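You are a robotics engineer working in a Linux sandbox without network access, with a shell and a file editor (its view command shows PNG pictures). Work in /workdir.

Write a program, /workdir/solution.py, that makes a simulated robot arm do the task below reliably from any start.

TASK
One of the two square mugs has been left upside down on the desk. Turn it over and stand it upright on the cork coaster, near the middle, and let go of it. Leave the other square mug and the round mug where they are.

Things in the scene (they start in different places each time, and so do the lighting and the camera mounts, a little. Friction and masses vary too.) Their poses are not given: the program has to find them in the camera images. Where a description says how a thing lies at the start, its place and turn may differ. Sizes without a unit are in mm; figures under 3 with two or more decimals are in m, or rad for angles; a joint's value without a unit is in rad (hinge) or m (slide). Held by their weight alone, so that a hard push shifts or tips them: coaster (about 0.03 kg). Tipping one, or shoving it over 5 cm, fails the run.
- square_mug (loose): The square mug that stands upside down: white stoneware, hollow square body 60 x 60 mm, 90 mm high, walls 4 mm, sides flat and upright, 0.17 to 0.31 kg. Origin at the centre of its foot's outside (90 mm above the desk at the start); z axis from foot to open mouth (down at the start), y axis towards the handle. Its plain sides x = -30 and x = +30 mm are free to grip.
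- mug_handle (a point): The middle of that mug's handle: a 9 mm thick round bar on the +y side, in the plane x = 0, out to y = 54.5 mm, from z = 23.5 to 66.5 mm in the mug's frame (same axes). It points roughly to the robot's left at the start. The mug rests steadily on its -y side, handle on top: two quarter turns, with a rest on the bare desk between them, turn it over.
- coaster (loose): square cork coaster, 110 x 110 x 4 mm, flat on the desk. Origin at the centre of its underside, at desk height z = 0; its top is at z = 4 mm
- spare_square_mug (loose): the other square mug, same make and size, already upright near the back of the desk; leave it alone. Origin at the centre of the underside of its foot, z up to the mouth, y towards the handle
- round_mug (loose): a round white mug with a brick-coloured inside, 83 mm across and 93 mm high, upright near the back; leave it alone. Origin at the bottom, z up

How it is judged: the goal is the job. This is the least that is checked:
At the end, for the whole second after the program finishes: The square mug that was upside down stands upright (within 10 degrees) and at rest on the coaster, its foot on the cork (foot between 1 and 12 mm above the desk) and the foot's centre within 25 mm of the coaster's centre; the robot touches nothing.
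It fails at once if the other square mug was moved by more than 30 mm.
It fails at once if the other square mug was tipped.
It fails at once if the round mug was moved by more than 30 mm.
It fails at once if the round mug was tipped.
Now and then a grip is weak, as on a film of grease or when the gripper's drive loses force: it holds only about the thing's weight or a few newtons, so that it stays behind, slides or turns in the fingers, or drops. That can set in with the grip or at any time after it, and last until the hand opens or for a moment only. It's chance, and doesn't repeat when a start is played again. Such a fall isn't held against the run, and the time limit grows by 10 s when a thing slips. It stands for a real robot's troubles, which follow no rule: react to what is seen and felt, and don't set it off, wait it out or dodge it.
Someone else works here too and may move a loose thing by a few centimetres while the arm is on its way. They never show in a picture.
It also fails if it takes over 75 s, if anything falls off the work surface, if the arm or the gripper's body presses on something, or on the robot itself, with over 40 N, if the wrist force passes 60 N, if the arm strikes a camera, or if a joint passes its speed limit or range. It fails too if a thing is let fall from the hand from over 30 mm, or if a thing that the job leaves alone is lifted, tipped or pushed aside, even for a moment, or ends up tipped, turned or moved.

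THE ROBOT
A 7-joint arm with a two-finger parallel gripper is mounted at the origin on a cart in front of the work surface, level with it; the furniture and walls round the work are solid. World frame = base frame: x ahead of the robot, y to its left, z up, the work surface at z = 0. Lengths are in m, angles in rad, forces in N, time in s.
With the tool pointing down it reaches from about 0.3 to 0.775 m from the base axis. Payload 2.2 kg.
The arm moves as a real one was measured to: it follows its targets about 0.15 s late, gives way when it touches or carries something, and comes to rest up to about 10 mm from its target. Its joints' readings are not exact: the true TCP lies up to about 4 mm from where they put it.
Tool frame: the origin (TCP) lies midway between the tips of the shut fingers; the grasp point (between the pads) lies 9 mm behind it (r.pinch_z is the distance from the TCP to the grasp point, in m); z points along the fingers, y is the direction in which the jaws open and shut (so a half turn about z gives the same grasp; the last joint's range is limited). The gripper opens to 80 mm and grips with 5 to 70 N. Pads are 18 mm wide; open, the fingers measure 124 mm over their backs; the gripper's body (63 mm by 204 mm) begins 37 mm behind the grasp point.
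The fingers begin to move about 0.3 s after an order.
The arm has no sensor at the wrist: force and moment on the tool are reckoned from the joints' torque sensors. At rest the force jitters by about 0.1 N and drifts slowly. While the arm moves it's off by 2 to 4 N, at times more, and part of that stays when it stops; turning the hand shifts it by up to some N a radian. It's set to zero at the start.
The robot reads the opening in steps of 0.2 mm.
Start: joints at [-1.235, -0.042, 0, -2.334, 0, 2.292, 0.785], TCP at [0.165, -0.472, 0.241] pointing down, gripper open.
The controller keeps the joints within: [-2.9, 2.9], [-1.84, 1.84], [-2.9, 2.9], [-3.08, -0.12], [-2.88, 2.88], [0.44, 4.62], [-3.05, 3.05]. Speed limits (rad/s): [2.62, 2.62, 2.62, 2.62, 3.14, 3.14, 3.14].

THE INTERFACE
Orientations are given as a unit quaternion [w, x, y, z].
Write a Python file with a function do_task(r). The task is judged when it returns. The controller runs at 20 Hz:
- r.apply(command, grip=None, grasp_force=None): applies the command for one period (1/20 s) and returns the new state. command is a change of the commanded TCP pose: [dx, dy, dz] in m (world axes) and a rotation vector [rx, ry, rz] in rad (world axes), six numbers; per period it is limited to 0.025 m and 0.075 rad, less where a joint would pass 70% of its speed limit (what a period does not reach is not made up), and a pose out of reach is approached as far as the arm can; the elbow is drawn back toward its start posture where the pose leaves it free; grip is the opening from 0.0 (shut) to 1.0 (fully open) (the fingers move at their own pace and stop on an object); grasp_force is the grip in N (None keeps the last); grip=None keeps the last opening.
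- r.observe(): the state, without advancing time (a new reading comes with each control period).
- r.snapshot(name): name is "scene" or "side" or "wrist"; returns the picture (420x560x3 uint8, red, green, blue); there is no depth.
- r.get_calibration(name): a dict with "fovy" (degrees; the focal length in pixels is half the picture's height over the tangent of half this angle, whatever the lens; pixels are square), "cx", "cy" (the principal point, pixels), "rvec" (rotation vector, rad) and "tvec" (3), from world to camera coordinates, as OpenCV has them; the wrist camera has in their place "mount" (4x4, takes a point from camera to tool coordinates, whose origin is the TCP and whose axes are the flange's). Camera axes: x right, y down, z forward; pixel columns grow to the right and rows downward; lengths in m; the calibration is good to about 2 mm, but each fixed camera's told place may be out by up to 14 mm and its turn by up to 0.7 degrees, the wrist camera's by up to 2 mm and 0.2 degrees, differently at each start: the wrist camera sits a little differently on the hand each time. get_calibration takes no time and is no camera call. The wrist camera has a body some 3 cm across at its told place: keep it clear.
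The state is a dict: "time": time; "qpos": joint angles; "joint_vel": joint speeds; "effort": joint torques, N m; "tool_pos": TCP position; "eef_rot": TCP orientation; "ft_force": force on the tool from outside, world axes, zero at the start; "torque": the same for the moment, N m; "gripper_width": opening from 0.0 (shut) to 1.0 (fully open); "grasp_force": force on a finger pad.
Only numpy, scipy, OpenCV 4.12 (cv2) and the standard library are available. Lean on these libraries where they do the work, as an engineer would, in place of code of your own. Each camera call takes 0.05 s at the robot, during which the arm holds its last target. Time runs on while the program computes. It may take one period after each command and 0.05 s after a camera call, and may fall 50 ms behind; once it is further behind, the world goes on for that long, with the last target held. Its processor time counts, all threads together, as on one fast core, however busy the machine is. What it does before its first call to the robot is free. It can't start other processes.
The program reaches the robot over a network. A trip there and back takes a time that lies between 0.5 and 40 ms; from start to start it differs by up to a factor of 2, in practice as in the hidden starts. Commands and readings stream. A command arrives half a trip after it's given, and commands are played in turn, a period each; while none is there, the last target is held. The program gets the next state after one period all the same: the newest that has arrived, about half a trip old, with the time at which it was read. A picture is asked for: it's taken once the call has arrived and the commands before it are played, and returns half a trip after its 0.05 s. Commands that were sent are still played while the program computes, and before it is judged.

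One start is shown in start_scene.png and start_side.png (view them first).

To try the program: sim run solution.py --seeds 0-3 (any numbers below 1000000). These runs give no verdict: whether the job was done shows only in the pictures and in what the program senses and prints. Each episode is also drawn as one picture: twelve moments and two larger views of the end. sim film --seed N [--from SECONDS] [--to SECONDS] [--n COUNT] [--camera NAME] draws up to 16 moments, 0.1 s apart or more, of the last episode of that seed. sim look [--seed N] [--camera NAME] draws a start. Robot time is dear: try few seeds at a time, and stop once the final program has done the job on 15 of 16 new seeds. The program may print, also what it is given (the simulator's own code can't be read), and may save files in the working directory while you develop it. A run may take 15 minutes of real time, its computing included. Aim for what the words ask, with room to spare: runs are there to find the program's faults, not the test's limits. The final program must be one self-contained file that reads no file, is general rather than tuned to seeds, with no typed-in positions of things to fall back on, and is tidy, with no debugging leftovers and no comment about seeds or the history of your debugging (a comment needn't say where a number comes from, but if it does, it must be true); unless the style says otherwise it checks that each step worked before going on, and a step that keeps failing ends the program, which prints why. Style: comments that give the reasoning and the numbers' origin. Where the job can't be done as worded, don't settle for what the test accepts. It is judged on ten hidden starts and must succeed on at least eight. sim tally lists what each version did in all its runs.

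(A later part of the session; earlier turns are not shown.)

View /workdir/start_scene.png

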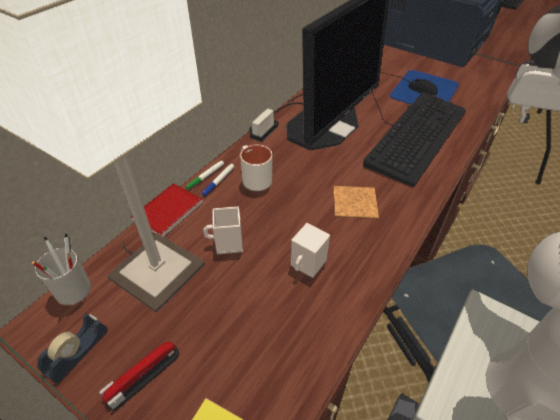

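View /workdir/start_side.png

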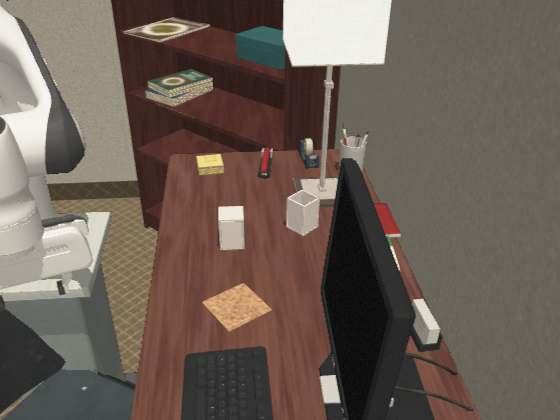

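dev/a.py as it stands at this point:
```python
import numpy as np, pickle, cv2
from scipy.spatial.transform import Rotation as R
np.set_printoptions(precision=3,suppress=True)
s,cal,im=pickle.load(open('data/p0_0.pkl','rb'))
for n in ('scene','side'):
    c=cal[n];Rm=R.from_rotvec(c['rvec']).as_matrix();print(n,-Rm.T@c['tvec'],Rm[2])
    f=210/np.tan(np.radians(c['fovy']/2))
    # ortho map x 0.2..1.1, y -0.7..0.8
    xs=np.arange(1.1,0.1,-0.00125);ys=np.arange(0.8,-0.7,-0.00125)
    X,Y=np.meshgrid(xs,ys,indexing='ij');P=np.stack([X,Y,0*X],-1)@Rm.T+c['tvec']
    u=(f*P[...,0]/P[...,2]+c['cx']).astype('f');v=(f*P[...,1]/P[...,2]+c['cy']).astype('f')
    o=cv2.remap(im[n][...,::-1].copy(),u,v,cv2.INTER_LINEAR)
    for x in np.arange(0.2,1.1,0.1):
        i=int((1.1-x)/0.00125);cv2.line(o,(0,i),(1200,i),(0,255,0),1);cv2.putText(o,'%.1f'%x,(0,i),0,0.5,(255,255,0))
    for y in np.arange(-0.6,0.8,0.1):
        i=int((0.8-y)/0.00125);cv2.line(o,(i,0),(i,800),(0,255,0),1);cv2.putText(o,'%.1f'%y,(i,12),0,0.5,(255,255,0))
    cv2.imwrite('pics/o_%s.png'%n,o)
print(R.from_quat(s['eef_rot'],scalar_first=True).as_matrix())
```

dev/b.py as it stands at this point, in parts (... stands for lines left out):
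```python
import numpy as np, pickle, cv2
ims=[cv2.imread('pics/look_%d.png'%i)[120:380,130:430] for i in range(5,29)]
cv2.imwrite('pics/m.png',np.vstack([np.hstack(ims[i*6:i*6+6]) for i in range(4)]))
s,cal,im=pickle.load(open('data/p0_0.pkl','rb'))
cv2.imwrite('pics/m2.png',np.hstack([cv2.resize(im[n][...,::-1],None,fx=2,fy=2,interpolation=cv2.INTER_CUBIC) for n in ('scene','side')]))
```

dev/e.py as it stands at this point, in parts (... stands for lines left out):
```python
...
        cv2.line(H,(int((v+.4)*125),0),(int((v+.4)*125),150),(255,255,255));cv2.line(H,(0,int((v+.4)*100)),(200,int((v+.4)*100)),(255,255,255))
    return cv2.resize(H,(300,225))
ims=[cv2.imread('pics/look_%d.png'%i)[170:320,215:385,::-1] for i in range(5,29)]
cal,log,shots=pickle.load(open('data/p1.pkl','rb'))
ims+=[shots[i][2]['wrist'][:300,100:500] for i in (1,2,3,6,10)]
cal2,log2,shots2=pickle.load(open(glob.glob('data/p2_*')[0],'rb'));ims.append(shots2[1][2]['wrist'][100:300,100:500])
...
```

```bash
cd /workdir; cat > solution.py <<'E'
"""Turn the upside-down square mug over and stand it on the cork coaster.

The hand cannot get under the mug, so the half turn is made as two quarter
turns: grip the plain sides with the hand leaning one way, set the mug down with
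it leaning the other way.  The mug rests handle-up on the desk in between.

The program is one loop: see how the mug lies, plan the grasp and the set-down
that bring it nearest to the goal, carry that out while watching it in the wrist
camera, and look again.  A mug that has slipped, dropped or been moved is thus
just another start for the loop.

Poses are 4x4 matrices, often stacked; units are m, rad, N and s.  The mug's
frame has the task's axes, but its origin is in the middle of the body.
"""
from collections import namedtuple
from itertools import product

import cv2
import numpy as np
from numpy.linalg import inv, norm
from scipy.spatial.transform import Rotation

X, Y, Z = np.eye(3)
deg = np.radians


class GiveUp(Exception):
    """The job cannot go on; the message says why."""


class Retry(Exception):
    """A step did not work; look and plan again."""


class Slipped(Exception):
    """The mug is no longer where it was gripped."""


# ------------------------------------------------------------------ geometry

def pose(rot=np.eye(3), pos=np.zeros(3)):
    rot, pos = np.asarray(rot), np.asarray(pos)
    out = np.zeros(np.broadcast_shapes(rot.shape[:-2], pos.shape[:-1]) + (4, 4))
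    out[..., :3, :3], out[..., :3, 3], out[..., 3, 3] = rot, pos, 1
    return out


def turn(axis, angle):
    return Rotation.from_rotvec(np.multiply.outer(angle, axis)).as_matrix()


def rotvec(rot):
    return cv2.Rodrigues(np.ascontiguousarray(rot))[0].ravel()


def transform(poses, points):
    return points @ np.swapaxes(poses[..., :3, :3], -1, -2) + poses[..., None, :3, 3]


def difference(a, b):
    """The shift and the rotation vector, in world axes, that take b to a."""
    return np.r_[a[:3, 3] - b[:3, 3], rotvec(a[:3, :3] @ b[:3, :3].T)]


def displaced(start, change):
    return pose(cv2.Rodrigues(change[3:])[0] @ start[:3, :3], start[:3, 3] + change[:3])


def near(a, b, distance, angle):
    change = difference(a, b)
    return norm(change[:3]) < distance and norm(change[3:]) < angle


def raised(poses, height):
    return pose(pos=height * Z) @ poses


def levelled(rot, axis):
    """rot, turned the shortest way so that its own `axis` points up."""
    return Rotation.align_vectors(Z, rot @ axis)[0].as_matrix() @ rot


def grid(*axes):
    return np.array(list(product(*axes)), float)


def square(centre, reach, step):
    """Desk positions on a grid round a point."""
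    offsets = step * np.arange(-round(reach / step), round(reach / step) + 1)
    return grid(centre[0] + offsets, centre[1] + offsets)


def ramp(value, zero, one):
    return np.clip((value - zero) / (one - zero), 0, 1)


# ---------------------------------------------------------- shapes of things

class Shape:
    """An upright prism, with an optional bent bar, as points along its edges."""

    def __init__(self, colour, outline, height, per_edge, corner=0.0, rim=True, bar=None):
        self.colour = colour
        self.half = np.r_[np.abs(outline).max(0), height / 2]
        top = np.c_[outline, np.full(len(outline), height / 2)]
        bottom = top * [1, 1, -1]
        walls = np.cross(np.roll(top, -1, 0) - top, Z)
        walls /= norm(walls, axis=1, keepdims=True)
        self.hull = np.r_[top, bottom]
        self.core = 0.5 * self.hull if rim else np.array([[0, 0, -height / 2]])

        # An edge: its ends, the normals of its two faces, its radius and, for
        # the bar, which of its two sides it stands for.
        edges = []
        for i, wall in enumerate(walls):
            inset = corner * (wall + walls[i - 1])
            edges.append((bottom[i] - inset, top[i] - inset, wall, walls[i - 1], corner, 0))
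            edges.append((bottom[i - 1], bottom[i], walls[i - 1], -Z, 0, 0))
            if rim:
                edges.append((top[i - 1], top[i], walls[i - 1], Z, 0, 0))
        counts = [per_edge] * len(edges)
        if bar is not None:
            line, radius = bar
            for (a, b), side in product(zip(line, line[1:]), (-1, 1)):
                edges.append((a, b, X, X, radius, side))
                counts.append(1)
            self.hull = np.vstack([self.hull] + [line + radius * d for d in (X, -X, Y, Z, -Z)])
        samples = [(a + (b - a) * (k + 0.5) / n, (b - a) / n, *rest)
                   for (a, b, *rest), n in zip(edges, counts) for k in range(n)]
        (self.point, self.along, self.face_a, self.face_b,
         self.radius, self.side) = (np.array(column, np.float32) for column in zip(*samples))

    def depth(self, rot):
        """How far the lowest point lies under the origin."""
        return -(rot[..., 2, :] @ self.hull.T).min(-1)

    def resting(self, rot, xy, floor=0.0):
        poses = pose(rot, np.insert(xy, 2, 0, axis=-1))
        poses[..., 2, 3] = floor + self.depth(rot)
        return poses

    def silhouette(self, eyes):
        """For each eye (own frame): outline points, outward normals, their
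        distances, and the angle each covers (0 if it is not on the outline)."""
        eyes = eyes.astype(np.float32)[:, None]
        ray = self.point - eyes
        distance = norm(ray, axis=-1)
        normal = np.cross(self.along, ray)
        size = norm(normal, axis=-1) + 1e-12
        outward = np.sign((normal * (self.face_a + self.face_b)).sum(-1))
        bar = self.side != 0
        normal *= (np.where(bar, self.side, outward) / size)[..., None]
        point = self.point + self.radius[:, None] * normal
        shown = (ray * self.face_a).sum(-1) * (ray * self.face_b).sum(-1) < 0
        # The bar has an outline only where the line of sight misses the body.
        sight = point[:, bar] + 0.002 * normal[:, bar] - eyes + 1e-9
        first, second = (-self.half - eyes) / sight, (self.half - eyes) / sight
        shown[:, bar] = np.minimum(first, second).max(-1) > np.maximum(first, second).min(-1)
        return point, normal, distance, shown * size / distance ** 2


# Sizes are the task's; the handle's bends and the rounding of the corners were
# read from wrist pictures.  The round mug's top is left out, as it is not white.
CORNERS = np.array([[1, 1], [-1, 1], [-1, -1], [1, -1]])
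HANDLE = np.array([[0, 30, -17], [0, 44, -15], [0, 50, -6],
                   [0, 50, 6], [0, 44, 15], [0, 30, 17]]) / 1000
CORK_TOP = 0.004
MUG = Shape("white", 0.030 * CORNERS, 0.090, 6, corner=0.002, bar=(HANDLE, 0.0045))
COASTER = Shape("cork", 0.055 * CORNERS, CORK_TOP, 10)
ROUND_MUG = Shape("white", 0.0415 * turn(Z, deg(np.arange(0, 360, 30)))[:, :2, 0], 0.093, 2,
                  rim=False)

# Mouth and foot exchanged: the mug's outline looks just the same.
END_FOR_END = pose(turn(Y, np.pi))
# The mug axes that can point up when it lies flat on a face.
FLAT = (Z, Y, -Z, X, -X)
# All ways to lie, but for END_FOR_END; in the last two it leans on its handle.
LIES = [levelled(np.eye(3), up) for up in (Z, Y, X, (0.6, -0.8, 0), (0, -0.8, 0.6))]


def all_yaws(rot, step=10):
    return turn(Z, deg(np.arange(0, 360, step))) @ rot


def foot(mug):
    return mug[:3, 3] - MUG.half[2] * mug[:3, 2]


# -------------------------------------------------------------------- vision

class View:
    """A picture, its camera, and for each colour a map of (is, is not) that
    colour.  Where both are 0, as outside the picture, nothing is known."""

    def __init__(self, picture, lens, camera, error):
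        self.camera, self.error = camera, error
        self.focal = picture.shape[0] / 2 / np.tan(deg(lens["fovy"]) / 2)
        self.centre = np.array([lens["cx"], lens["cy"]], np.float32)
        smooth = cv2.GaussianBlur(picture.astype(np.float32), (3, 3), 0.6)
        red, self.light, blue = cv2.split(cv2.log(smooth + 3))
        # Log colour ratios hardly change in shadow.  Measured (redness,
        # yellowness): mugs (0.05, 0.1), desk (0.5, 0.25), cork (0.25, 0.5).
        redness, yellowness = red - self.light, self.light - blue
        lit = ramp(smooth[..., 1], 40, 60)
        white = ramp(redness, 0.33, 0.19) * ramp(yellowness, 0.34, 0.26) * lit
        corkness = ramp(yellowness - 0.5 * redness, 0.09, 0.19)
        cork = corkness * ramp(yellowness, 0.24, 0.32)
        desk = (1 - corkness) * ramp(redness, 0.2, 0.3)
        self.maps = {"white": cv2.merge([white, 1 - white]), "cork": cv2.merge([cork, desk])}

    def pixels(self, poses, points):
        seen = transform((inv(self.camera) @ poses).astype(np.float32), points.astype(np.float32))
        return np.float32(self.focal) * seen[..., :2] / np.maximum(seen[..., 2:], 1e-3) + self.centre

    def sample(self, image, poses, points):
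        return cv2.remap(image, self.pixels(poses, points), None, cv2.INTER_LINEAR)

    def eye(self, poses):
        """The camera's place in the frame of each pose."""
        return np.einsum("...ji,...j->...i", poses[..., :3, :3],
                         self.camera[:3, 3] - poses[..., :3, 3])

    def blank(self, frame, points):
        hull = cv2.convexHull(self.pixels(frame, points).astype(np.int32))
        for image in self.maps.values():
            cv2.fillConvexPoly(image, hull, (0, 0))


class Match(namedtuple("Match", "pose hit miss seen")):
    """Pixels of a pose's outline: on an edge, off the thing, and in view."""

    @property
    def score(self):
        return self.hit - 2 * self.miss

    @property
    def good(self):
        # Edges against a white background are no hits, so half must do.
        return self.hit > max(0.45 * self.seen, 40) and self.miss < 0.12 * self.seen

    @property
    def refuted(self):
        return self.miss > 0.15 * self.seen


def compare(shape, views, poses, slack):
    """Check the colours `slack` inside and outside the outline of each pose."""
    hit = miss = seen = 0
    for view in views:
        point, normal, distance, angle = shape.silhouette(view.eye(poses))
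        step = (slack + view.error + distance / view.focal)[..., None] * normal
        # The bar is thin: its inside is looked for no deeper than its middle.
        deep = np.where(shape.side[:, None] != 0, shape.radius[:, None] * normal, step)
        inside = view.sample(view.maps[shape.colour], poses, point - deep)
        outside = view.sample(view.maps[shape.colour], poses, point + step)
        length = angle * view.focal
        hit = hit + (length * inside[..., 0] * outside[..., 1]).sum(1)
        miss = miss + (length * inside[..., 1]).sum(1)
        seen = seen + (length * inside.sum(-1) * (outside.sum(-1) > 0.5)).sum(1)
    return Match(poses, hit, miss, seen)


def check(shape, views, where):
    return Match(*(column[0] for column in compare(shape, views, where[None], 0.001)))


# What is known of a pose before a fit: the frame in which it is stated and the
# standard deviations of the shift along and the turn about that frame's axes.
Prior = namedtuple("Prior", "axes spread")
ON_DESK = Prior(np.eye(3), np.r_[0.03, 0.03, 0.002, deg([1, 1, 30])])
ON_PLANE = Prior(np.eye(3), np.r_[0.03, 0.03, 0.0002, deg([0.1, 0.1, 30])])


def between_fingers(tool):
    """The pads leave the mug only to slide along them and to turn between them."""
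    return Prior(tool[:3, :3], np.r_[0.02, 0.002, 0.02, deg([0.7, 20, 0.7])])


def refine(shape, views, start, prior):
    """Pull the outline onto the nearest colour edges, in ever narrower bands."""
    change, current = np.zeros(6), start
    axes = np.kron(np.eye(2), prior.axes)
    stiffness = axes @ np.diag(prior.spread ** -2) @ axes.T
    ticks = np.arange(-11, 12)
    for band in (0.010, 0.007, 0.004, 0.002):
        rows, offsets, noises = [], [], []
        for view in views:
            outline = shape.silhouette(view.eye(current[None]))
            shown = outline[3][0] > 0
            point, normal, distance = (column[0, shown] for column in outline[:3])
            pixel = distance / view.focal
            pitch = np.maximum(band / 8, 0.6 * pixel)
            line = point[:, None] + (pitch[:, None] * ticks)[..., None] * normal[:, None]
            profile = cv2.blur(view.sample(view.maps[shape.colour], current, line), (3, 1))
            edge = profile[:, :-4, 0] * profile[:, 4:, 1]
            place = ticks[2:-2]
            peak = place[(edge - 0.01 * np.abs(place)).argmax(1)]
            weight = edge ** 2 * (np.abs(place - peak[:, None]) <= 2) + 1e-9
            found = edge.max(1) > 0.5
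            point, normal = point @ current[:3, :3].T, normal @ current[:3, :3].T
            rows.append(np.c_[normal, np.cross(point, normal)][found])
            offsets.append((pitch * (weight @ place) / weight.sum(1))[found])
            noises.append((0.0003 + pixel + 2 * view.error)[found])
        rows, offsets, noises = map(np.concatenate, (rows, offsets, noises))
        step = np.zeros(6)
        for _ in range(4):  # reweighted least squares with a Cauchy loss
            misfit = (offsets - rows @ step) / (noises + band / 5)
            weighted = rows.T / (noises ** 2 * (1 + misfit ** 2))
            step = np.linalg.solve(weighted @ rows + stiffness,
                                   weighted @ offsets - stiffness @ change)
        change += step
        current = displaced(start, change)
    return check(shape, views, current)


def search(shape, views, poses, prior, keep=6):
    """Refine the most promising of many poses; the matches, best first.

    The first view must show the thing; the others add their evidence."""
    poses = poses.reshape(-1, 4, 4)
    batches = np.array_split(poses, len(poses) // 20000 + 1)  # remap's size limit
    core = np.concatenate([views[0].sample(views[0].maps[shape.colour], batch, shape.core)
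                           for batch in batches if len(batch)] or [np.zeros((0, 1, 2))]).mean(1)
    fill = core[:, 0] - 2 * core[:, 1]
    poses = poses[np.argsort(-fill)[:min(np.count_nonzero(fill > 0.2), 2500)]]
    if not len(poses):
        return []
    score = compare(shape, views[:1], poses, 0.005).score
    best = np.argsort(-score)[:300]
    poses, score = poses[best], score[best]
    if len(views) > 1:
        score = score + compare(shape, views[1:], poses, 0.005).score
    matches = []
    while len(poses) and len(matches) < keep:
        start = poses[score.argmax()]
        matches.append(refine(shape, views, start, prior))
        # The trace of the relative rotation is 2.8 at 26 degrees.
        other = ((norm(poses[:, :3, 3] - start[:3, 3], axis=1) > 0.016)
                 | ((poses[:, :3, :3] * start[:3, :3]).sum((1, 2)) < 2.8))
        poses, score = poses[other], score[other]
    return sorted(matches, key=lambda match: -match.score)


def find(shape, views, rots, places, prior, keep=6):
    """The best good pose of a thing that rests at one of the places, or None."""
    centres = np.insert(places, 2, shape.half[2] + shape.core[:, 2].mean(), axis=1)
    colour = views[0].sample(views[0].maps[shape.colour], np.eye(4), centres[None])[0]
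    places = places[colour[:, 1] < 0.5]
    poses = shape.resting(rots[:, None], places[None])
    matches = search(shape, views, poses, prior, keep)
    return next((match.pose for match in matches if match.good), None)


def find_near(shape, views, last, prior):
    """As find, for a thing that may have been pushed a few centimetres."""
    rots = turn(Z, deg(np.arange(-40, 41, 10))) @ last[:3, :3]
    return find(shape, views, rots, square(last[:2, 3], 0.064, 0.008), prior, keep=3)


def mouth_evidence(view, mug):
    """Above 0 if the end in view agrees with the pose, below 0 if the mug is
    the other way round, 0 if no end is in view.

    The foot is plain; at the mouth the 4 mm rim differs in brightness from the
    inside.  Two sides must show that, since a shadow's edge could mimic one."""
    eye = view.eye(mug)
    end = np.sign(eye[2])
    if abs(eye[2]) - MUG.half[2] < 0.3 * norm(eye):
        return 0.0
    sides = turn(Z, deg([0, 90, 180, 270]))
    bands = [grid([across], np.linspace(-0.02, 0.02, 15), [end * MUG.half[2]]) @ sides
             for across in (0.0275, 0.0225)]
    rim, inside = (view.sample(view.light, mug, band) for band in bands)
    contrast = np.sort(np.median(np.abs(rim - inside), axis=1))[-2]
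    return end * (contrast - 0.04)


# ----------------------------------------------------------------- arm model

# Modified Denavit-Hartenberg rows (a, d, alpha) of this Franka-type arm; with
# the flange offset they reproduce the reported tool pose.
LINKS = [(0, 0.333, 0), (0, 0, -90), (0, 0.316, 90), (0.0825, 0, 90),
         (-0.0825, 0.384, -90), (0, 0, 90), (0.088, 0, 90)]
LINK_FRAMES = np.array([pose(turn(X, deg(alpha)), a * X) @ pose(pos=d * Z)
                        for a, d, alpha in LINKS])
FLANGE = pose(turn(Z, -np.pi / 4), 0.2192 * Z)
POSTURE = np.array([-1.235, -0.042, 0, -2.334, 0, 2.292, 0.785])
JOINT_SPEED = np.array([2.62] * 4 + [3.14] * 3)
# The controller's ranges less a margin, a wide one for joint 6, which folds the
# wrist camera towards the forearm.
JOINT_LOW = np.array([-2.7, -1.65, -2.7, -2.98, -2.7, 1.1, -2.85])
JOINT_HIGH = np.array([2.7, 1.65, 2.7, -0.4, 2.7, 4.4, 2.85])
# Balls (joint frame, centre, radius) that wrap the elbow, forearm and wrist.
ARM_BALLS = [(3, (0, 0, 0), 0.11), (4, (0, 0, -0.24), 0.075), (4, (0, 0.07, -0.12), 0.06),
             (4, (0, 0.07, 0), 0.065), (5, (0, 0, 0), 0.06), (5, (0.088, 0.03, 0), 0.06)]

PINCH = 0.009       # from the TCP back to the grasp point
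PALM = 0.037        # from the grasp point back to the gripper's body
OPENING = 0.080
DOWN = turn(X, np.pi)


def hand_balls():
    """Points on the open hand and their radii, in the tool frame."""
    body = grid(np.linspace(-0.0315, 0.0315, 5), np.linspace(-0.102, 0.102, 13),
                np.linspace(-PINCH - PALM, -0.112, 4))
    skin = ((np.abs(body[:, 0]) > 0.03) | (np.abs(body[:, 1]) > 0.1) | (body[:, 2] > -0.05))
    fingers = grid([-0.01, 0.01], [-0.062, -0.04, 0.04, 0.062], [0, -0.015, -0.03])
    bulges = [(0, 0, -0.14, 0.05), (0, 0, -0.19, 0.05), (0.055, 0, -0.14, 0.035)]
    return np.r_[np.insert(np.r_[body[skin], fingers], 3, 0, axis=1), bulges]


def joint_frames(q):
    frames = np.tile(np.eye(4), (7, 1, 1))
    frames[:, 0, 0] = frames[:, 1, 1] = np.cos(q)
    frames[:, 1, 0], frames[:, 0, 1] = np.sin(q), -np.sin(q)
    frames = LINK_FRAMES @ frames
    for i in range(1, 7):
        frames[i] = frames[i - 1] @ frames[i]
    return frames


def joint_path(q, poses):
    """The joints the controller will pass through, or None if out of reach.

    Like the controller it draws joints 2 to 6 towards the start posture, at a
    rate fitted to logged moves."""
    path = []
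    for target in poses:
        for pull in (0.1, 0.0):
            frames = joint_frames(q)
            tool = frames[6] @ FLANGE
            axes = frames[:, :3, 2]
            jacobian = np.c_[np.cross(axes, tool[:3, 3] - frames[:, :3, 3]), axes].T
            drift = pull * (POSTURE - q) * [0, 1, 1, 1, 1, 1, 0]
            error = difference(target, tool)
            q = q + drift + jacobian.T @ np.linalg.solve(
                jacobian @ jacobian.T + 1e-5 * np.eye(6), error - jacobian @ drift)
        if norm(error) > 0.05:
            return None
        path.append(q)
    return np.array(path)


def hand_angles(tool):
    """Yaw, lean about the jaws' axis, and roll.  The yaw is cut where joint 7
    cannot go, so that blending two yaws never winds it the wrong way."""
    angles = Rotation.from_matrix(tool[..., :3, :3] @ DOWN).as_euler("ZYX")
    angles[..., 0] = (angles[..., 0] + deg(135)) % (2 * np.pi) - deg(135)
    return angles


def hand_path(a, b, arch=0.0):
    """A function from progress (0 to 1) to tool poses, arching up on the way."""
    first, last = hand_angles(a), hand_angles(b)

    def path(u):
        u = u[:, None]
        rot = Rotation.from_euler("ZYX", first + u * (last - first)).as_matrix() @ DOWN
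        return pose(rot, (1 - u) * a[:3, 3] + u * b[:3, 3] + arch * np.sin(np.pi * u) * Z)
    return path


def mug_path(a, b, grip):
    """Tool poses that take the mug from a to b with its lowest point at an even
    height, so that it never has far to fall.  grip is the tool in its frame."""
    hand = hand_path(a @ grip, b @ grip)

    def path(u):
        rot = hand(u)[:, :3, :3] @ grip[:3, :3].T
        ends = [end[:3, 3] - MUG.depth(end[:3, :3]) * Z for end in (a, b)]
        return pose(rot, np.outer(1 - u, ends[0]) + np.outer(u, ends[1])
                    + np.outer(MUG.depth(rot), Z)) @ grip
    return path


# ------------------------------------------------------------------ planning

# A box, or a cylinder if it has a radius in place of a width.
Block = namedtuple("Block", "pose half radius")


def block(x, y, z):
    spans = np.array([x, y, z])
    return Block(pose(pos=spans.mean(1)), np.ptp(spans, axis=1) / 2, 0.0)


def mug_blocks(mug):
    return [Block(mug, MUG.half, 0.0),
            Block(mug @ pose(pos=0.042 * Y), np.array([0.005, 0.013, 0.022]), 0.0)]


def distance_to(blocks, points):
    nearest = np.inf
    for where, half, radius in blocks:
        over = np.abs((points - where[:3, 3]) @ where[:3, :3]) - half
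        outside = np.maximum(over, 0)
        across = np.maximum(np.hypot(outside[..., 0], outside[..., 1]) - radius, 0)
        nearest = np.minimum(nearest, np.hypot(across, outside[..., 2]))
    return nearest


# The bounds of the free space: the furniture that does not move, triangulated
# from the fixed cameras, with 1 to 3 cm added.
FURNITURE = [
    block((0.25, 0.9), (-1.0, 0.5), (-0.1, 0.0)),     # desk
    block((0.36, 0.9), (0.26, 0.5), (0.0, 0.07)),     # stationery at the left
    block((0.35, 0.56), (-1.0, -0.37), (0.0, 0.04)),  # keyboard
    block((0.62, 0.9), (-1.0, -0.29), (0.0, 0.40)),   # monitor
    block((0.65, 0.9), (0.10, 0.28), (0.0, 0.04)),    # lamp: foot,
    block((0.71, 0.78), (0.16, 0.22), (0.0, 0.42)),   # pole
    block((0.62, 0.9), (0.07, 0.31), (0.40, 0.70)),   # and shade
    block((0.80, 0.9), (-1.0, 0.5), (0.0, 1.0)),      # the back of the desk
]
# Where things are looked for, and where the mug may be rested: within easy
# reach and at least 12 cm from the desk's front edge.
DESK = grid(np.arange(0.29, 0.83, 0.01), np.arange(-0.38, 0.33, 0.01))
REST_AREA = grid(np.arange(0.41, 0.53, 0.01), np.arange(-0.2, 0.18, 0.01))
# From here the wrist camera overlooks the desk and the arm hides nothing from
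# the fixed cameras.
LOOKOUT = pose(turn(Y, deg(-31)) @ DOWN, (0.41, -0.03, 0.35))

MAX_LEAN = deg(68)  # any flatter and the hand's body nears the desk
MARGIN = 0.010      # least clearance: 4 mm of TCP error and as much of sight
STAND_OFF = 0.065   # leaves the fingertips about 25 mm short of the mug
CARRY_GAP = 0.022   # under the carried mug: clears sag and cork, a harmless fall


def mug_grasps():
    """Tool poses in the mug's frame, one for each direction of approach.

    The pads go as near the middle as they can, so that the weight hardly twists
    the grip, with 8 mm left between the mug and the gripper's body."""
    grasps = []
    for jaw, across, limit in ((X, Y, 0.017), (Y, X, 0.019)):
        spots = grid(np.linspace(-limit, limit, 19), np.linspace(-0.034, 0.034, 35)) @ [across, Z]
        for approach in turn(jaw, deg(np.arange(0, 360, 7.5))) @ Z:
            side = np.cross(jaw, approach)
            free = spots @ approach - PALM + 0.008 <= (MUG.hull @ approach).min()
            if jaw is Y:  # a finger shares the face with the handle
                bar = np.linspace(HANDLE[0], HANDLE[-1], 9) - spots[:, None]
                gap = np.hypot(np.maximum(bar @ approach - PINCH, 0),
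                               np.maximum(np.abs(bar @ side) - 0.010, 0))
                free &= gap.min(1) > 0.011
            if free.any():
                spot = spots[free][norm(spots[free], axis=1).argmin()]
                grasps += [pose(np.c_[s * side, s * jaw, approach], spot + PINCH * approach)
                           for s in (1, -1)]
    return np.array(grasps)


GRASPS = mug_grasps()
# A typical grasp for the second quarter turn: over the corner of mouth and handle side.
SECOND_GRASP = GRASPS[(GRASPS[:, :3, 2] @ (-Y - Z) + GRASPS[:, 0, 1]).argmax()]

# stops: the resting poses the carried mug passes over, the last being its goal.
Plan = namedtuple("Plan", "grip stops on_coaster")


def backed_off(tool, distance=STAND_OFF):
    return tool @ pose(pos=-distance * Z)


def lean(tools):
    return np.arccos(np.clip(-tools[..., 2, 2], -1, 1))


class Planner:
    """Chooses grasps, set-downs and paths that keep clear of everything."""

    def __init__(self, wrist_camera, fixed_cameras):
        self.hand = np.r_[hand_balls(), [np.r_[wrist_camera[:3, 3], 0.025]]]
        self.fixed = FURNITURE + [Block(camera, np.full(3, 0.05), 0.0) for camera in fixed_cameras]
        self.others = []

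    def avoid(self, spare, round_mug):
        # The round mug's handle is not looked for, so room is left all round.
        self.others = mug_blocks(spare) + [
            Block(round_mug, ROUND_MUG.half * Z, ROUND_MUG.half[0]),
            Block(round_mug, 0.033 * Z, 0.07)]

    def clearance(self, tools, extra=()):
        blocks = [*FURNITURE, *self.others, *extra]
        points = transform(tools, self.hand[:, :3])
        return (distance_to(blocks, points) - self.hand[:, 3]).min(-1)

    def follows(self, q, path, extra=(), grip=None):
        """The joints at the end of a path if it is safe throughout, else None."""
        tools = path(np.linspace(0, 1, 17))
        room = self.clearance(tools, extra)
        if grip is not None:
            carried = transform(tools @ inv(grip), MUG.hull)
            room = np.minimum(room, distance_to(self.others, carried).min(-1))
        # A path may start nearer to something than is planned, if it gets no nearer.
        if room.min() < min(MARGIN, room[0] - 0.001):
            return None
        joints = joint_path(q, tools)
        if joints is None or (joints < JOINT_LOW).any() or (joints > JOINT_HIGH).any():
            return None
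        frames = np.array([joint_frames(each) for each in joints[::2]])
        link, centre, radius = map(np.array, zip(*ARM_BALLS))
        balls = transform(frames[:, link], centre[:, None])[:, :, 0]
        if (distance_to(self.fixed + self.others, balls) - radius).min() < MARGIN:
            return None
        return joints[-1]

    def transit(self, q, a, b, mug):
        """The lowest safe path for the empty hand, and the joints at its end."""
        for arch in (0.0, 0.04, 0.08, 0.14):
            path = hand_path(a, b, arch)
            end = self.follows(q, path, [] if mug is None else [
                Block(where, half + 0.005, 0.0) for where, half, _ in mug_blocks(mug)])
            if end is not None:
                return path, end
        return None, None

    def rest_spot(self, mug, coaster):
        """The nearest bare desk with room round it for the hand and for a fall."""
        points = np.insert(REST_AREA, 2, 0.05, axis=1)
        lack = (np.maximum(0.16 - distance_to(self.others + FURNITURE[1:], points), 0)
                + np.maximum(0.17 - norm(REST_AREA - coaster[:2, 3], axis=1), 0))
        return REST_AREA[(5 * lack + norm(REST_AREA - mug[:2, 3], axis=1)).argmin()]

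    def awkwardness(self, tools):
        """Cost of hand poses: steep leans, tight spots, reaching round from behind."""
        cost = np.full(len(tools), np.inf)
        usable = lean(tools) < MAX_LEAN
        tools = tools[usable]
        room = self.clearance(tools)
        outward = (tools[:, :2, 2] * tools[:, :2, 3]).sum(1) / norm(tools[:, :2, 3], axis=1)
        cost[usable] = np.where(room < MARGIN, np.inf, lean(tools) ** 2
                                + 3 * ramp(room, 0.035, 0) ** 2 + np.maximum(-outward, 0))
        return cost

    def plan(self, q, tool, mug, coaster):
        """Upright onto the coaster if one grasp can do it; else handle-up onto
        the desk; else, if hemmed in, just out into the open."""
        rot, spot = mug[:3, :3], self.rest_spot(mug, coaster)
        takes = mug @ GRASPS
        # With the camera on the hand's lower side it sees the whole mug and its end.
        cost = (self.awkwardness(takes) + (takes[:, 2, 0] > 0.2) + 10 * norm(GRASPS[:, :3, 3], axis=1)
                + 0.2 * np.abs(hand_angles(takes)[:, 0] - hand_angles(tool)[0]))
        cost[np.abs(takes[:, 2, 1]) > 0.7] = np.inf  # no finger fits under the mug
        grips, takes, cost = (each[np.isfinite(cost)] for each in (GRASPS, takes, cost))
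        present = max(FLAT, key=lambda axis: rot[2] @ axis)
        for up, on_coaster in ((Z, True), (Y, False), (present, False)):
            if rot[2] @ up < -0.7 or not len(grips):
                continue
            level = levelled(rot, up)
            place, floor = (coaster[:2, 3], CORK_TOP) if on_coaster else (spot, 0.0)
            goals = MUG.resting(all_yaws(level, 15), place, floor)
            puts = (goals[:, None] @ grips).reshape(-1, 4, 4)
            swing = np.abs(hand_angles(puts)[:, 0].reshape(len(goals), -1) - hand_angles(takes)[:, 0])
            total = np.full(swing.shape, np.inf)
            within = swing < deg(125)
            total[within] = self.awkwardness(puts[within.ravel()])
            total += cost + 0.3 * swing
            if up is Y:
                total += self.awkwardness(goals @ SECOND_GRASP)[:, None]
            # The turning is done over bare desk, where a fall cannot upset the coaster.
            before = [MUG.resting(level, spot)] if on_coaster and rot[2, 2] < 0.9 else []
            for index in np.argsort(total, axis=None)[:20]:
                goal, grip = np.unravel_index(index, total.shape)
                plan = Plan(grips[grip], before + [goals[goal]], on_coaster)
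                if np.isfinite(total[goal, grip]) and self.feasible(q, tool, mug, plan):
                    return plan
        raise GiveUp("no safe way to grip the mug and move it on")

    def feasible(self, q, tool, mug, plan):
        take, put = mug @ plan.grip, plan.stops[-1] @ plan.grip
        q = self.transit(q, tool, backed_off(take), mug)[1]
        stops = [raised(stop, CARRY_GAP) for stop in [mug] + plan.stops]
        legs = [(hand_path(backed_off(take), take), None)]
        legs += [(mug_path(a, b, plan.grip), plan.grip) for a, b in zip(stops, stops[1:])]
        legs += [(hand_path(put, backed_off(put)), None)]
        for path, grip in legs:
            q = None if q is None else self.follows(q, path, grip=grip)
        return q is not None

    def nearest_rest(self, q, mug, grip):
        """The least turn that lays a held mug flat where it is, or None."""
        for up in sorted(FLAT, key=lambda axis: -mug[2, :3] @ axis)[:2]:
            goal = MUG.resting(levelled(mug[:3, :3], up), mug[:2, 3])
            if (lean(goal @ grip) < MAX_LEAN + deg(7)
                    and self.follows(q, mug_path(mug, goal, grip), grip=grip) is not None):
                return goal
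        return None


# -------------------------------------------------------------------- motion

PERIOD = 0.05
# Peak speeds (m/s, rad/s), within the controller's 0.5 and 1.5.
TRAVEL, CARRY, CREEP = (0.40, 1.35), (0.22, 1.15), (0.11, 0.8)
# Pads of about 6 mm radius need some 10 N to hold the heaviest mug level by
# its corner; this is five times that.
GRIP_FORCE = 50.0


class Arm:
    """Streams smooth paths, and trims out the arm's sag and friction at rest."""

    def __init__(self, robot):
        self.robot, self.state = robot, robot.observe()
        self.target = self.sent = self.tool
        self.trim = np.zeros(6)

    @property
    def tool(self):
        rot = Rotation.from_quat(self.state["eef_rot"], scalar_first=True)
        return pose(rot.as_matrix(), self.state["tool_pos"])

    @property
    def joints(self):
        return self.state["qpos"]

    @property
    def width(self):
        return OPENING * self.state["gripper_width"]

    def step(self, **fingers):
        command = difference(displaced(self.target, self.trim), self.sent)
        command /= max(1, norm(command[:3]) / 0.025, norm(command[3:]) / 0.075)
        self.sent = displaced(self.sent, command)
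        self.state = self.robot.apply(command, **fingers)

    def follow(self, path, speed, force=25.0, alarm=None):
        """Run along a path; False if a push or the alarm stopped it.

        The force reading shifts by up to 10 N as the hand turns, so the
        default limit lies between that and the 40 N that would do harm."""
        tools = path(np.linspace(0, 1, 17))
        steps = np.array([difference(b, a) for a, b in zip(tools, tools[1:])])
        paces = [norm(steps[:, :3], axis=1) / speed[0], norm(steps[:, 3:], axis=1) / speed[1]]
        joints = joint_path(self.joints, tools)
        if joints is not None:  # the controller would drop what passes 70 %
            paces.append((np.abs(np.diff(joints, axis=0)) / (0.6 * JOINT_SPEED)).max(1))
        # The easing peaks at 1.5 times its mean speed.
        count = max(8, int(np.ceil(1.5 * len(steps) * np.max(paces) / PERIOD)))
        time = np.arange(1, count + 1) / count
        unloaded, trail = self.state["ft_force"], [self.target]
        for self.target in path(time * time * (3 - 2 * time)):
            self.step()
            trail.append(self.target)
            if norm(self.state["ft_force"] - unloaded) > force:
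                self.target = trail[max(0, len(trail) - 7)]  # back to before the touch
                return False
            if alarm and alarm():
                return False
        return True

    def move(self, goal, speed, **guards):
        return self.follow(hand_path(self.target, goal), speed, **guards)

    def rest(self):
        """Wait out the arm's lag, until it is still enough for a picture."""
        for count in range(20):
            before = self.tool
            self.step()
            if count >= 2 and near(self.tool, before, 0.0004, 0.002):
                return

    def settle(self):
        """Rest on the target.  The gain is stable with four periods of lag."""
        self.rest()
        for count in range(10):
            if near(self.target, self.tool, 0.002, deg(1.2)):
                break
            self.trim += 0.2 * difference(self.target, self.tool)
            self.step()
        if count:
            self.rest()

    def lower(self, height):
        """Go down at 3 cm/s until the load is borne, expected at this TCP height.

        The arm gives about 1 mm a newton, so stalling is a surer sign of contact
        than the force, which is off by 4 N in motion."""
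        unloaded, heights = self.state["ft_force"][2], []
        while self.target[2, 3] > height - 0.022:
            self.target = raised(self.target, -0.0015)
            self.step()
            heights.append(self.state["tool_pos"][2])
            push = self.state["ft_force"][2] - unloaded
            stalled = len(heights) > 8 and heights[-4] - heights[-1] < 0.0015
            if push > 12 or heights[-1] < height - 0.007 or (stalled and heights[-1] < height + 0.012):
                break
        self.target = raised(self.target, 0.003)  # part of what is still on its way
        self.rest()

    def close(self):
        """Shut the fingers and wait until they have stopped, at most 2 s."""
        for count in range(40):
            before = self.width
            self.step(grip=0.0, grasp_force=GRIP_FORCE)
            if count > 7 and self.width < OPENING - 0.002 and abs(self.width - before) < 0.0003:
                return

    def open(self):
        for _ in range(50):
            self.step(grip=1.0)
            if self.width > OPENING - 0.002:
                return
        raise GiveUp("the gripper does not open")


# ------------------------------------------------------------------- the job

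CENTRED = 0.012     # half of what the task allows
MAX_ROUNDS = 12     # two when all goes well


class Job:
    def __init__(self, robot):
        self.robot, self.arm = robot, Arm(robot)
        self.lenses = {name: robot.get_calibration(name) for name in ("wrist", "scene", "side")}
        self.cameras = {name: inv(pose(cv2.Rodrigues(lens["rvec"])[0], lens["tvec"]))
                        for name, lens in self.lenses.items() if name != "wrist"}
        self.planner = Planner(self.lenses["wrist"]["mount"], self.cameras.values())
        self.mug = self.coaster = self.spare = self.round_mug = None
        self.grip = None        # the tool in the mug's frame while it is held
        self.last_glance = 0.0

    def say(self, text):
        print(f"{self.arm.state['time']:5.1f} s  {text}")

    # Looking

    def wrist_view(self):
        picture, lens = self.robot.snapshot("wrist"), self.lenses["wrist"]
        self.arm.state = self.robot.observe()
        view = View(picture, lens, self.arm.tool @ lens["mount"], 0.0)
        finger = grid([-0.013, 0.013], self.arm.width / 2 + np.array([-0.002, 0.03]), [0.002, -0.05])
        for side in (1, -1):  # grey fingers would pass for mug
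            view.blank(self.arm.tool, finger * [1, side, 1])
        return view

    def fixed_views(self):
        # About 2 mm of error is left once they are aligned on the coaster.
        return [View(self.robot.snapshot(name), self.lenses[name], camera, 0.002)
                for name, camera in self.cameras.items()]

    def travel(self, goal):
        path = self.planner.transit(self.arm.joints, self.arm.target, goal, self.mug)[0]
        if path is None:
            raise GiveUp("no safe path for the empty hand")
        if not self.arm.follow(path, TRAVEL):
            raise GiveUp("the arm met something that it had not seen")

    def align_cameras(self, views):
        """Shift each fixed camera, told to 2 cm only, until it sees the coaster
        where the wrist camera does; drop one that cannot see it."""
        for name, view in zip(list(self.cameras), views):
            seen = find_near(COASTER, [view], self.coaster, ON_PLANE)
            if seen is None:
                del self.cameras[name]
            else:
                view.camera[:3, 3] += self.coaster[:3, 3] - seen[:3, 3]
                yield view

    def survey(self):
        """Find the coaster and the three mugs."""
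        self.travel(LOOKOUT)
        self.arm.rest()
        wrist, fixed = self.wrist_view(), self.fixed_views()
        self.coaster = find(COASTER, [wrist], all_yaws(np.eye(3))[:9], DESK, ON_PLANE, keep=3)
        if self.coaster is None:
            raise Retry("the coaster is not to be seen")
        views = [wrist, *self.align_cameras(fixed)]
        mugs, places = [], DESK
        for _ in range(2):
            mug = find(MUG, views, all_yaws(np.eye(3)), places, ON_DESK)
            if mug is None:
                raise Retry("two square mugs are not to be seen")
            mugs.append(mug)
            places = places[norm(places - mug[:2, 3], axis=1) > 0.06]
        self.round_mug = find(ROUND_MUG, [wrist], np.eye(3)[None], places, ON_PLANE)
        if self.round_mug is None:
            raise Retry("the round mug is not to be seen")
        # Both were fitted as upright; the one that least looks it is upside down.
        mug, self.spare = sorted(mugs, key=lambda mug: mouth_evidence(wrist, mug))
        self.mug = mug @ END_FOR_END
        self.planner.avoid(self.spare, self.round_mug)

    def believe(self, mug, view):
        """Take over a fitted pose, the right way round: as its end shows if that
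        is plain, else as is nearer to the last known pose."""
        evidence = mouth_evidence(view, mug)
        if abs(evidence) < 0.025:
            evidence = np.sum((mug - mug @ END_FOR_END)[:3, :3] * self.mug[:3, :3])
        self.mug = mug if evidence > 0 else mug @ END_FOR_END

    def find_mug_again(self):
        """From the lookout, find the mug however it has come to lie."""
        last, self.mug = self.mug, None
        self.arm.move(raised(self.arm.target, max(0.16 - self.arm.target[2, 3], 0)), TRAVEL)
        self.travel(LOOKOUT)
        self.mug = last
        self.arm.rest()
        views = [self.wrist_view(), *self.fixed_views()]
        self.update_coaster(views)
        places = DESK
        for other in (self.spare, self.round_mug):
            places = places[norm(places - other[:2, 3], axis=1) > 0.06]
        rots = np.concatenate([all_yaws(rot, 12) for rot in LIES])
        # It may lie askew, half on the coaster.
        askew = Prior(np.eye(3), np.r_[0.03, 0.03, 0.003, deg([3, 3, 30])])
        for reach in (0.15, np.inf):
            mug = find(MUG, views, rots, places[norm(places - last[:2, 3], axis=1) < reach],
                       askew, keep=10)
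            if mug is not None:
                return self.believe(mug, views[0])
        raise Retry("the mug is not to be seen")

    def update_mug(self):
        """Measure the resting mug from close by; returns the view."""
        view = self.wrist_view()
        mug = find_near(MUG, [view], self.mug, ON_DESK)
        if mug is None:
            raise Retry("the mug is not where it should be")
        self.believe(mug, view)
        return view

    def update_coaster(self, views):
        """Follow the coaster if it has been moved; True if it is in sight."""
        rots = turn(Z, deg(np.arange(-40, 41, 10))) @ self.coaster[:3, :3]
        poses = COASTER.resting(rots[:, None], square(self.coaster[:2, 3], 0.064, 0.008)[None])
        # The hand or the mug may hide most of it from any one camera.
        views = sorted(views, key=lambda view: -view.sample(
            view.maps["cork"], self.coaster[None], COASTER.core)[..., 0].sum())
        for match in search(COASTER, views, poses, ON_PLANE, keep=2):
            if match.good:
                self.coaster = match.pose
                return True
        return False

    def update_spare(self, view):
        if check(MUG, [view], self.spare).refuted:
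            spare = find_near(MUG, [view], self.spare, ON_DESK)
            if spare is not None and norm(spare[:2, 3] - self.mug[:2, 3]) > 0.06:
                self.spare = spare
                self.planner.avoid(self.spare, self.round_mug)

    # Gripping

    def holding(self):
        return abs(self.arm.width - 2 * MUG.half[0]) < 0.005

    def grasp(self, plan):
        """Approach and grip as planned; False if the mug has moved meanwhile."""
        arm, planned = self.arm, self.mug
        self.travel(backed_off(planned @ plan.grip))
        arm.settle()
        self.update_spare(self.update_mug())
        take = self.mug @ plan.grip
        if (not near(self.mug, planned, 0.012, deg(10))
                or self.planner.clearance(take) < MARGIN / 2):
            return False
        if not near(arm.target, backed_off(take), 0.005, deg(4)):
            arm.move(backed_off(take), CREEP)
        arrived = arm.move(take, CREEP, force=15.0)
        arm.settle()
        # The fingers have 10 mm to spare on either side.
        view = self.wrist_view()
        match = refine(MUG, [view], self.mug, ON_DESK)
        if not (arrived and match.good and near(match.pose @ plan.grip, arm.tool, 0.007, deg(7))):
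            self.withdraw()
            self.update_mug()
            return False
        arm.close()
        if not self.holding():
            self.let_go()
            raise Retry("the fingers did not close on the mug's sides")
        # Closing has centred the mug, so measure how it is really held.
        match = refine(MUG, [self.wrist_view()], match.pose, ON_DESK)
        self.mug, self.grip = match.pose, inv(match.pose) @ arm.tool
        return True

    def glance(self):
        """Fit the mug near where it was gripped: (the fit, whether it has stayed)."""
        view = self.wrist_view()
        self.last_glance = self.arm.state["time"]
        expected = self.arm.tool @ inv(self.grip)
        match = refine(MUG, [view], expected, between_fingers(self.arm.tool))
        # Against a pale background the fit shows nothing, and proves no slip.
        moved = match.good and not near(match.pose, expected, 0.006, deg(6))
        return match, not (moved or match.refuted or match.hit < 0.15 * match.seen)

    def slip_alarm(self):
        """Watches the opening all the time, and the mug three times a second."""
        due = self.arm.state["time"] > self.last_glance + 0.35
        return not self.holding() or (due and not self.glance()[1])

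    def measure_grip(self):
        """Find the mug wherever it has slid or turned in the fingers."""
        view, tool = self.wrist_view(), self.arm.tool
        pads = pose(pos=-PINCH * Z)
        slides = grid(np.arange(-0.03, 0.031, 0.006), [0], np.arange(-0.018, 0.049, 0.006))
        slips = pose(turn(Y, deg(np.arange(-88, 89, 8)))[:, None], slides)
        matches = search(MUG, [view], tool @ pads @ slips @ inv(self.grip @ pads),
                         between_fingers(tool))
        mug = next((match.pose for match in matches if match.good), None)
        if mug is not None:
            self.mug, self.grip = mug, inv(mug) @ tool
        return mug is not None

    def carry(self, goal, speed):
        """Take the mug to a pose; a slip or a bump on the way raises Slipped."""
        for _ in range(3):
            start = self.arm.target @ inv(self.grip)
            arrived = self.arm.follow(mug_path(start, goal, self.grip), speed,
                                      alarm=self.slip_alarm)
            self.arm.rest()
            self.mug = self.arm.tool @ inv(self.grip)
            if not (self.holding() and self.glance()[1]):
                raise Slipped("the mug has slipped")
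            if arrived:
                return
        raise Slipped("the mug cannot be carried on")

    # Setting down

    def deliver(self, plan):
        """Lift the gripped mug, turn it, and set it down at the plan's goal."""
        # The grip as measured differs a little from the plan, so the goals are
        # aimed at with the measured one.  The arm sags some 5 mm under the load.
        self.carry(raised(self.mug, CARRY_GAP + 0.005), CREEP)
        for stop in plan.stops:
            self.carry(raised(stop, CARRY_GAP + 0.005), CARRY)
        goal = plan.stops[-1]
        if plan.on_coaster:
            self.update_coaster([self.wrist_view(), *self.fixed_views()])
            shift = np.r_[self.coaster[:2, 3] - goal[:2, 3], 0]
            goal = pose(pos=shift) @ goal
            if norm(shift) > 0.003:
                if self.planner.clearance(goal @ self.grip) < MARGIN / 2:
                    raise Slipped("the coaster has been moved to where this grip cannot follow")
                self.carry(raised(goal, CARRY_GAP + 0.005), CARRY)
        self.arm.target = raised(goal, CARRY_GAP) @ self.grip
        self.arm.settle()
        self.arm.lower((goal @ self.grip)[2, 3])
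        match, stayed = self.glance()
        self.mug = match.pose
        if not (self.holding() and stayed and self.is_down()):
            raise Slipped("the mug has not come down flat")
        self.let_go()

    def is_down(self):
        """Flat on a face and on the desk or the cork, as far as can be measured."""
        rot = self.mug[:3, :3]
        return (max(rot[2] @ axis for axis in FLAT) > np.cos(deg(9))
                and self.mug[2, 3] - MUG.depth(rot) < CORK_TOP + 0.007)

    def rescue(self):
        """After a slip the grip cannot be trusted: lay the mug down flat where it
        is, if it is still held, so that it can be gripped afresh."""
        arm = self.arm
        for _ in range(3):
            seen = self.holding() and self.measure_grip()
            if not seen:
                arm.close()
                if arm.width > 0.003:  # caught somehow: take away the gap under it
                    arm.lower(max(arm.tool[2, 3] - CARRY_GAP,
                                  arm.tool[2, 3] - self.planner.clearance(arm.tool) + 2 * MARGIN))
                break
            if self.is_down():
                break
            goal = self.planner.nearest_rest(arm.joints, self.mug, self.grip)
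            if goal is None:
                arm.lower(arm.tool[2, 3] - self.mug[2, 3] + MUG.depth(self.mug[:3, :3]))
                break
            start = arm.target @ inv(self.grip)
            arm.follow(mug_path(start, raised(goal, 0.012), self.grip), CARRY, force=15.0)
            arm.lower((goal @ self.grip)[2, 3])
        self.let_go()

    def let_go(self):
        self.arm.open()
        self.grip = None
        self.withdraw()

    def withdraw(self):
        """Back the open hand off along its fingers, dropping the trim."""
        arm = self.arm
        arm.target, arm.trim = arm.sent, np.zeros(6)
        if not arm.move(raised(backed_off(arm.tool), 0.01), (0.16, 0.8)):
            raise GiveUp("the hand is caught")
        arm.rest()

    # The loop

    def finished(self):
        if self.mug[2, 2] < np.cos(deg(5)):
            return False
        offset = norm(foot(self.mug)[:2] - self.coaster[:2, 3])
        # Setting it down again takes about 12 of the 75 s; if they are not left,
        # a mug that is still well within the task's 25 mm stays.
        return offset < (CENTRED if self.arm.state["time"] < 55 else 0.020)

    def advance(self):
        """One grasp and one set-down; False if the mug has to be found again."""
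        plan = self.planner.plan(self.arm.joints, self.arm.target, self.mug, self.coaster)
        if not self.grasp(plan):
            self.say("the mug is not where it was aimed at; aiming again")
            return True
        try:
            self.deliver(plan)
        except Slipped as trouble:
            self.say(f"{trouble}; setting it down")
            self.rescue()
            return False
        views = [self.update_mug(), *self.fixed_views()]
        if not self.update_coaster(views) and plan.on_coaster:
            raise Retry("the coaster is hidden")
        self.say("set the mug down on the " + ("coaster" if plan.on_coaster else "desk"))
        return True

    def run(self):
        located, failures = False, 0
        for _ in range(MAX_ROUNDS):
            try:
                if self.mug is None:
                    self.survey()
                elif not located:
                    self.find_mug_again()
                located = self.finished() or self.advance()
                if located and self.finished():
                    offset = norm(foot(self.mug)[:2] - self.coaster[:2, 3])
                    return self.say(f"done: upright, {1000 * offset:.0f} mm from the coaster's centre")
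                failures = 0
            except Retry as trouble:
                self.say(trouble)
                located, failures = False, failures + 1
                if failures == 3:
                    raise GiveUp(f"three times running, last: {trouble}") from None
        raise GiveUp(f"not done after {MAX_ROUNDS} rounds")


def do_task(r):
    job = Job(r)
    try:
        job.run()
    except GiveUp as reason:
        job.say(f"giving up: {reason}")
E
cat > dev/draw.py <<'E'
import numpy as np, cv2
def overlay(S,img,view,shape,T,col=(0,255,0),k=1):
    p,n,d,a=shape.silhouette(view.eye(T[None]))
    for (u,v),w in zip(view.pixels(T,p[0]),a[0]):
        if w>0 and abs(u)<1e4 and abs(v)<1e4: cv2.circle(img,(int(round((u+.5)*k-.5)),int(round((v+.5)*k-.5))),1,col,-1)
    if shape is S.MUG:
        q=view.pixels(T,np.array([[0,0,.045],[0,0,.06]]))*k
        if np.abs(q).max()<1e4: cv2.line(img,tuple(q[0].astype(int).tolist()),tuple(q[1].astype(int).tolist()),(255,0,0),1)
E
cat > dev/t1.py <<'E'
import sys,pickle,glob,time;sys.path[:0]=['.','dev']
t=time.process_time();import solution as S;print('import',time.process_time()-t,len(S.GRASPS))
from solution import *;from draw import *
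np.set_printoptions(precision=4,suppress=True,linewidth=200)
class Fake:
    def __init__(s,cal,shot): s.cal=cal;s.shot=shot
    def observe(s): return s.shot[1]
    def get_calibration(s,n): return s.cal[n]
    def snapshot(s,n): return s.shot[2][n]
cal,log,shots=pickle.load(open(glob.glob('data/p2_*')[0],'rb'))
j=Job(Fake(cal,shots[1]));j.travel=lambda g:None;j.arm.rest=lambda:None
t=time.process_time();j.survey();print('survey',time.process_time()-t)
views=[j.wrist_view(),*j.fixed_views()];out=[]
for v,n in zip(views,['wrist','scene','side']):
    im=cv2.resize(shots[1][2][n][...,::-1],None,fx=1.5,fy=1.5)
    for sh,T in ((MUG,j.mug),(MUG,j.spare),(COASTER,j.coaster),(ROUND_MUG,j.round_mug)):
        overlay(S,im,v,sh,T,k=1.5);print(n,T[:3,3],check(sh,[v],T)[1:],mouth_evidence(v,T))
    out.append(im)
m=views[0].maps;out.append(cv2.resize((np.dstack([m['white'][...,0],m['cork'][...,0],m['cork'][...,1]])*255).astype('u1'),None,fx=1.5,fy=1.5))
cv2.imwrite('pics/m.png',np.vstack([np.hstack(out[:2]),np.hstack(out[2:])]))
st=pose(Rotation.from_quat(shots[0][1]['eef_rot'],scalar_first=True).as_matrix(),shots[0][1]['tool_pos'])
p,q=j.planner.transit(POSTURE,st,LOOKOUT,None);print(q,joint_path(POSTURE,hand_path(st,LOOKOUT)(np.linspace(0,1,17)))[-1])
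t=time.process_time();pl=j.planner.plan(q,LOOKOUT,j.mug,j.coaster);print('plan',time.process_time()-t,pl,np.degrees(hand_angles(j.mug@pl.grip)),np.degrees(hand_angles(pl.stops[-1]@pl.grip)))
cal,log,shots=pickle.load(open('data/p1.pkl','rb'));out=[]
mug=MUG.resting(turn(Z,deg(-22))@turn(Y,np.pi),np.array([.53,-.005]))
for sh in shots[2:]:
    j=Job(Fake(cal,sh));t=time.process_time();v=j.wrist_view();tv=time.process_time()-t
    if sh[0] in('lift','mid','turned','down'): m=refine(MUG,[v],j.arm.tool@inv(grip),between_fingers(j.arm.tool));mug=m.pose
    elif sh[0] in('at','closed','open'): m=refine(MUG,[v],MUG.resting(levelled(mug[:3,:3],max(FLAT,key=lambda a:mug[2,:3]@a)),mug[:2,3]),ON_DESK);mug=m.pose
    else: mug=find_near(MUG,[v],mug,ON_DESK)
    if sh[0]=='closed': grip=inv(mug)@j.arm.tool
    g=inv(j.arm.tool)@mug
    print(sh[0],'%.3f %.3f'%(tv,time.process_time()-t),mug[:3,3],mug[2,:3],np.round(check(MUG,[v],mug)[1:]),'%.3f'%mouth_evidence(v,mug),g[:3,3],np.degrees(rotvec(g[:3,:3])))
    im=sh[2]['wrist'][...,::-1].copy();im[v.maps['white'].sum(2)<.5]//=2;overlay(S,im,v,MUG,mug);out.append(im)
cv2.imwrite('pics/m2.png',np.vstack([np.hstack(out[i*4:i*4+4]) for i in range(2)]+[np.hstack(out[-4:])]))
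E
python3 dev/t1.py
```

```text
import 1.1417280539999999 186
survey 0.5076863250000001
wrist [0.4583 0.0404 0.0463] (np.float64(236.12021861014108), np.float64(0.0), np.float64(269.0465677953278)) 0.03901199251413345
wrist [0.566  0.0989 0.0445] (np.float64(232.76829086494814), np.float64(0.0), np.float64(246.52908846572322)) 0.8014082312583923
wrist [ 0.548  -0.1755  0.002 ] (np.float64(286.511452397986), np.float64(0.022632081069575163), np.float64(286.5366788277351)) 0.045763932168483734
wrist [ 0.726  -0.195   0.0465] (np.float64(148.99363706440707), np.float64(0.0), np.float64(149.07704278870102)) -0.0043940916657447815
scene [0.4583 0.0404 0.0463] (np.float64(116.2201796200004), np.float64(19.505244131860792), np.float64(155.42217406871094)) -0.12036748975515366
scene [0.566  0.0989 0.0445] (np.float64(102.83294950450046), np.float64(27.27811788779794), np.float64(179.57244229199804)) 0.3143777549266815
scene [ 0.548  -0.1755  0.002 ] (np.float64(149.17981763362891), np.float64(0.4152217570350283), np.float64(149.59503939148567)) -0.01260761171579361
scene [ 0.726  -0.195   0.0465] (np.float64(65.73084356987269), np.float64(24.021220913936297), np.float64(93.66172130687053)) 0.011462174355983734
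side [0.4583 0.0404 0.0463] (np.float64(120.78145210361176), np.float64(0.0), np.float64(129.57858621767178)) -0.1180843934416771
side [0.566  0.0989 0.0445] (np.float64(84.41674470043021), np.float64(2.982262913431893), np.float64(127.21492205822209)) 0.1270255744457245
side [ 0.548  -0.1755  0.002 ] (np.float64(160.1763966652616), np.float64(0.0), np.float64(160.1763966652616)) -0.014297999441623688
side [ 0.726  -0.195   0.0465] (np.float64(21.015115659293553), np.float64(83.38808203463324), np.float64(104.40687361548214)) -0.004673279821872711
[-0.2213 -0.7274  0.1646 -2.8387  0.3046  2.6429  0.4887] [-0.2213 -0.7274  0.1646 -2.8387  0.3046  2.6429  0.4887]
plan 0.08833839200000004 Plan(grip=array([[-0.9914, -0.    , -0.1305, -0.0202],
       [ 0.    , -1.    ,  0.    ,  0.    ],
       [-0.1305, -0.    ,  0.9914, -0.0231],
       [ 0.    ,  0.    ,  0.    ,  1.    ]]), stops=[array([[-0.9986,  0.0537, -0.    ,  0.41  ],
       [ 0.0537,  0.9986, -0.    , -0.05  ],
       [-0.    ,  0.    , -1.    ,  0.045 ],
       [ 0.    ,  0.    ,  0.    ,  1.    ]])], on_coaster=False) [-3.0259 -7.7258 -0.4157] [-3.081 -7.5   -0.   ]
s2 0.017 0.048 [ 0.5387 -0.0014  0.0461] [ 0.0001 -0.0059 -1.    ] [353.   0. 383.] 0.038 [-0.0522  0.0834  0.2135] [  0.622   -0.7154 -67.5338]
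pre10 0.010 0.048 [0.5389 0.001  0.0461] [-0.0002 -0.0107 -0.9999] [476.   0. 491.] 0.038 [0.0068 0.0068 0.1226] [-19.7486  20.3522 -86.3577]
pre5 0.009 0.055 [0.5382 0.0011 0.0453] [-0.0008 -0.0166 -0.9999] [618.   0. 639.] 0.038 [0.0128 0.0087 0.0696] [-21.8393  20.3713 -86.753 ]
at 0.009 0.015 [0.5378 0.0013 0.0449] [ 0.     -0.013  -0.9999] [569.   0. 599.] 0.000 [0.0117 0.0056 0.0167] [-21.9316  20.4778 -87.1482]
closed 0.007 0.012 [0.5324 0.0034 0.0458] [-0.0024 -0.0087 -1.    ] [464.   0. 493.] 0.000 [ 0.0119 -0.0009  0.0163] [-22.2274  21.1336 -87.4123]
lift 0.007 0.011 [0.5396 0.0033 0.0737] [-0.0314 -0.0361 -0.9989] [444.   0. 469.] 0.000 [ 0.0125 -0.0009  0.0175] [-20.6135  19.2638 -87.8135]
mid 0.008 0.012 [0.4939 0.0358 0.0643] [ 0.0082  0.4068 -0.9135] [445.   0. 469.] 0.000 [ 0.0124 -0.0009  0.0171] [-20.4734  19.0617 -87.8573]
turned 0.008 0.012 [0.4453 0.0688 0.0696] [ 0.0177  0.9951 -0.097 ] [441.   0. 465.] 0.000 [ 0.0124 -0.0009  0.0178] [-20.3318  18.9955 -87.8411]
down 0.009 0.014 [0.4444 0.071  0.0294] [ 0.0149  0.9988 -0.0474] [444.   0. 468.] 0.000 [ 0.0127 -0.0009  0.0176] [-20.6199  19.268  -87.7812]
open 0.010 0.013 [0.444  0.0703 0.0284] [-0.0069  0.9999 -0.0135] [520.   0. 549.] 0.000 [ 0.0131 -0.0038  0.016 ] [-21.8098  21.04   -88.7721]
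back 0.007 0.039 [0.443  0.0694 0.0282] [-0.0071  0.9998 -0.0159] [547.   0. 577.] 0.036 [ 0.0215 -0.0113  0.0906] [-21.5958  21.8954 -87.2923]
over 0.009 0.035 [0.4468 0.0683 0.0311] [-0.0066  1.     -0.0063] [382.   0. 382.] 0.000 [ 0.0146 -0.0059  0.1884] [-68.912   67.4436 -69.3494]
pre 0.008 0.053 [0.448  0.0714 0.0299] [-0.0029  1.      0.0005] [511.   0. 530.] 0.250 [-0.0058 -0.003   0.1105] [-100.4091   99.5119  -41.4624]
```

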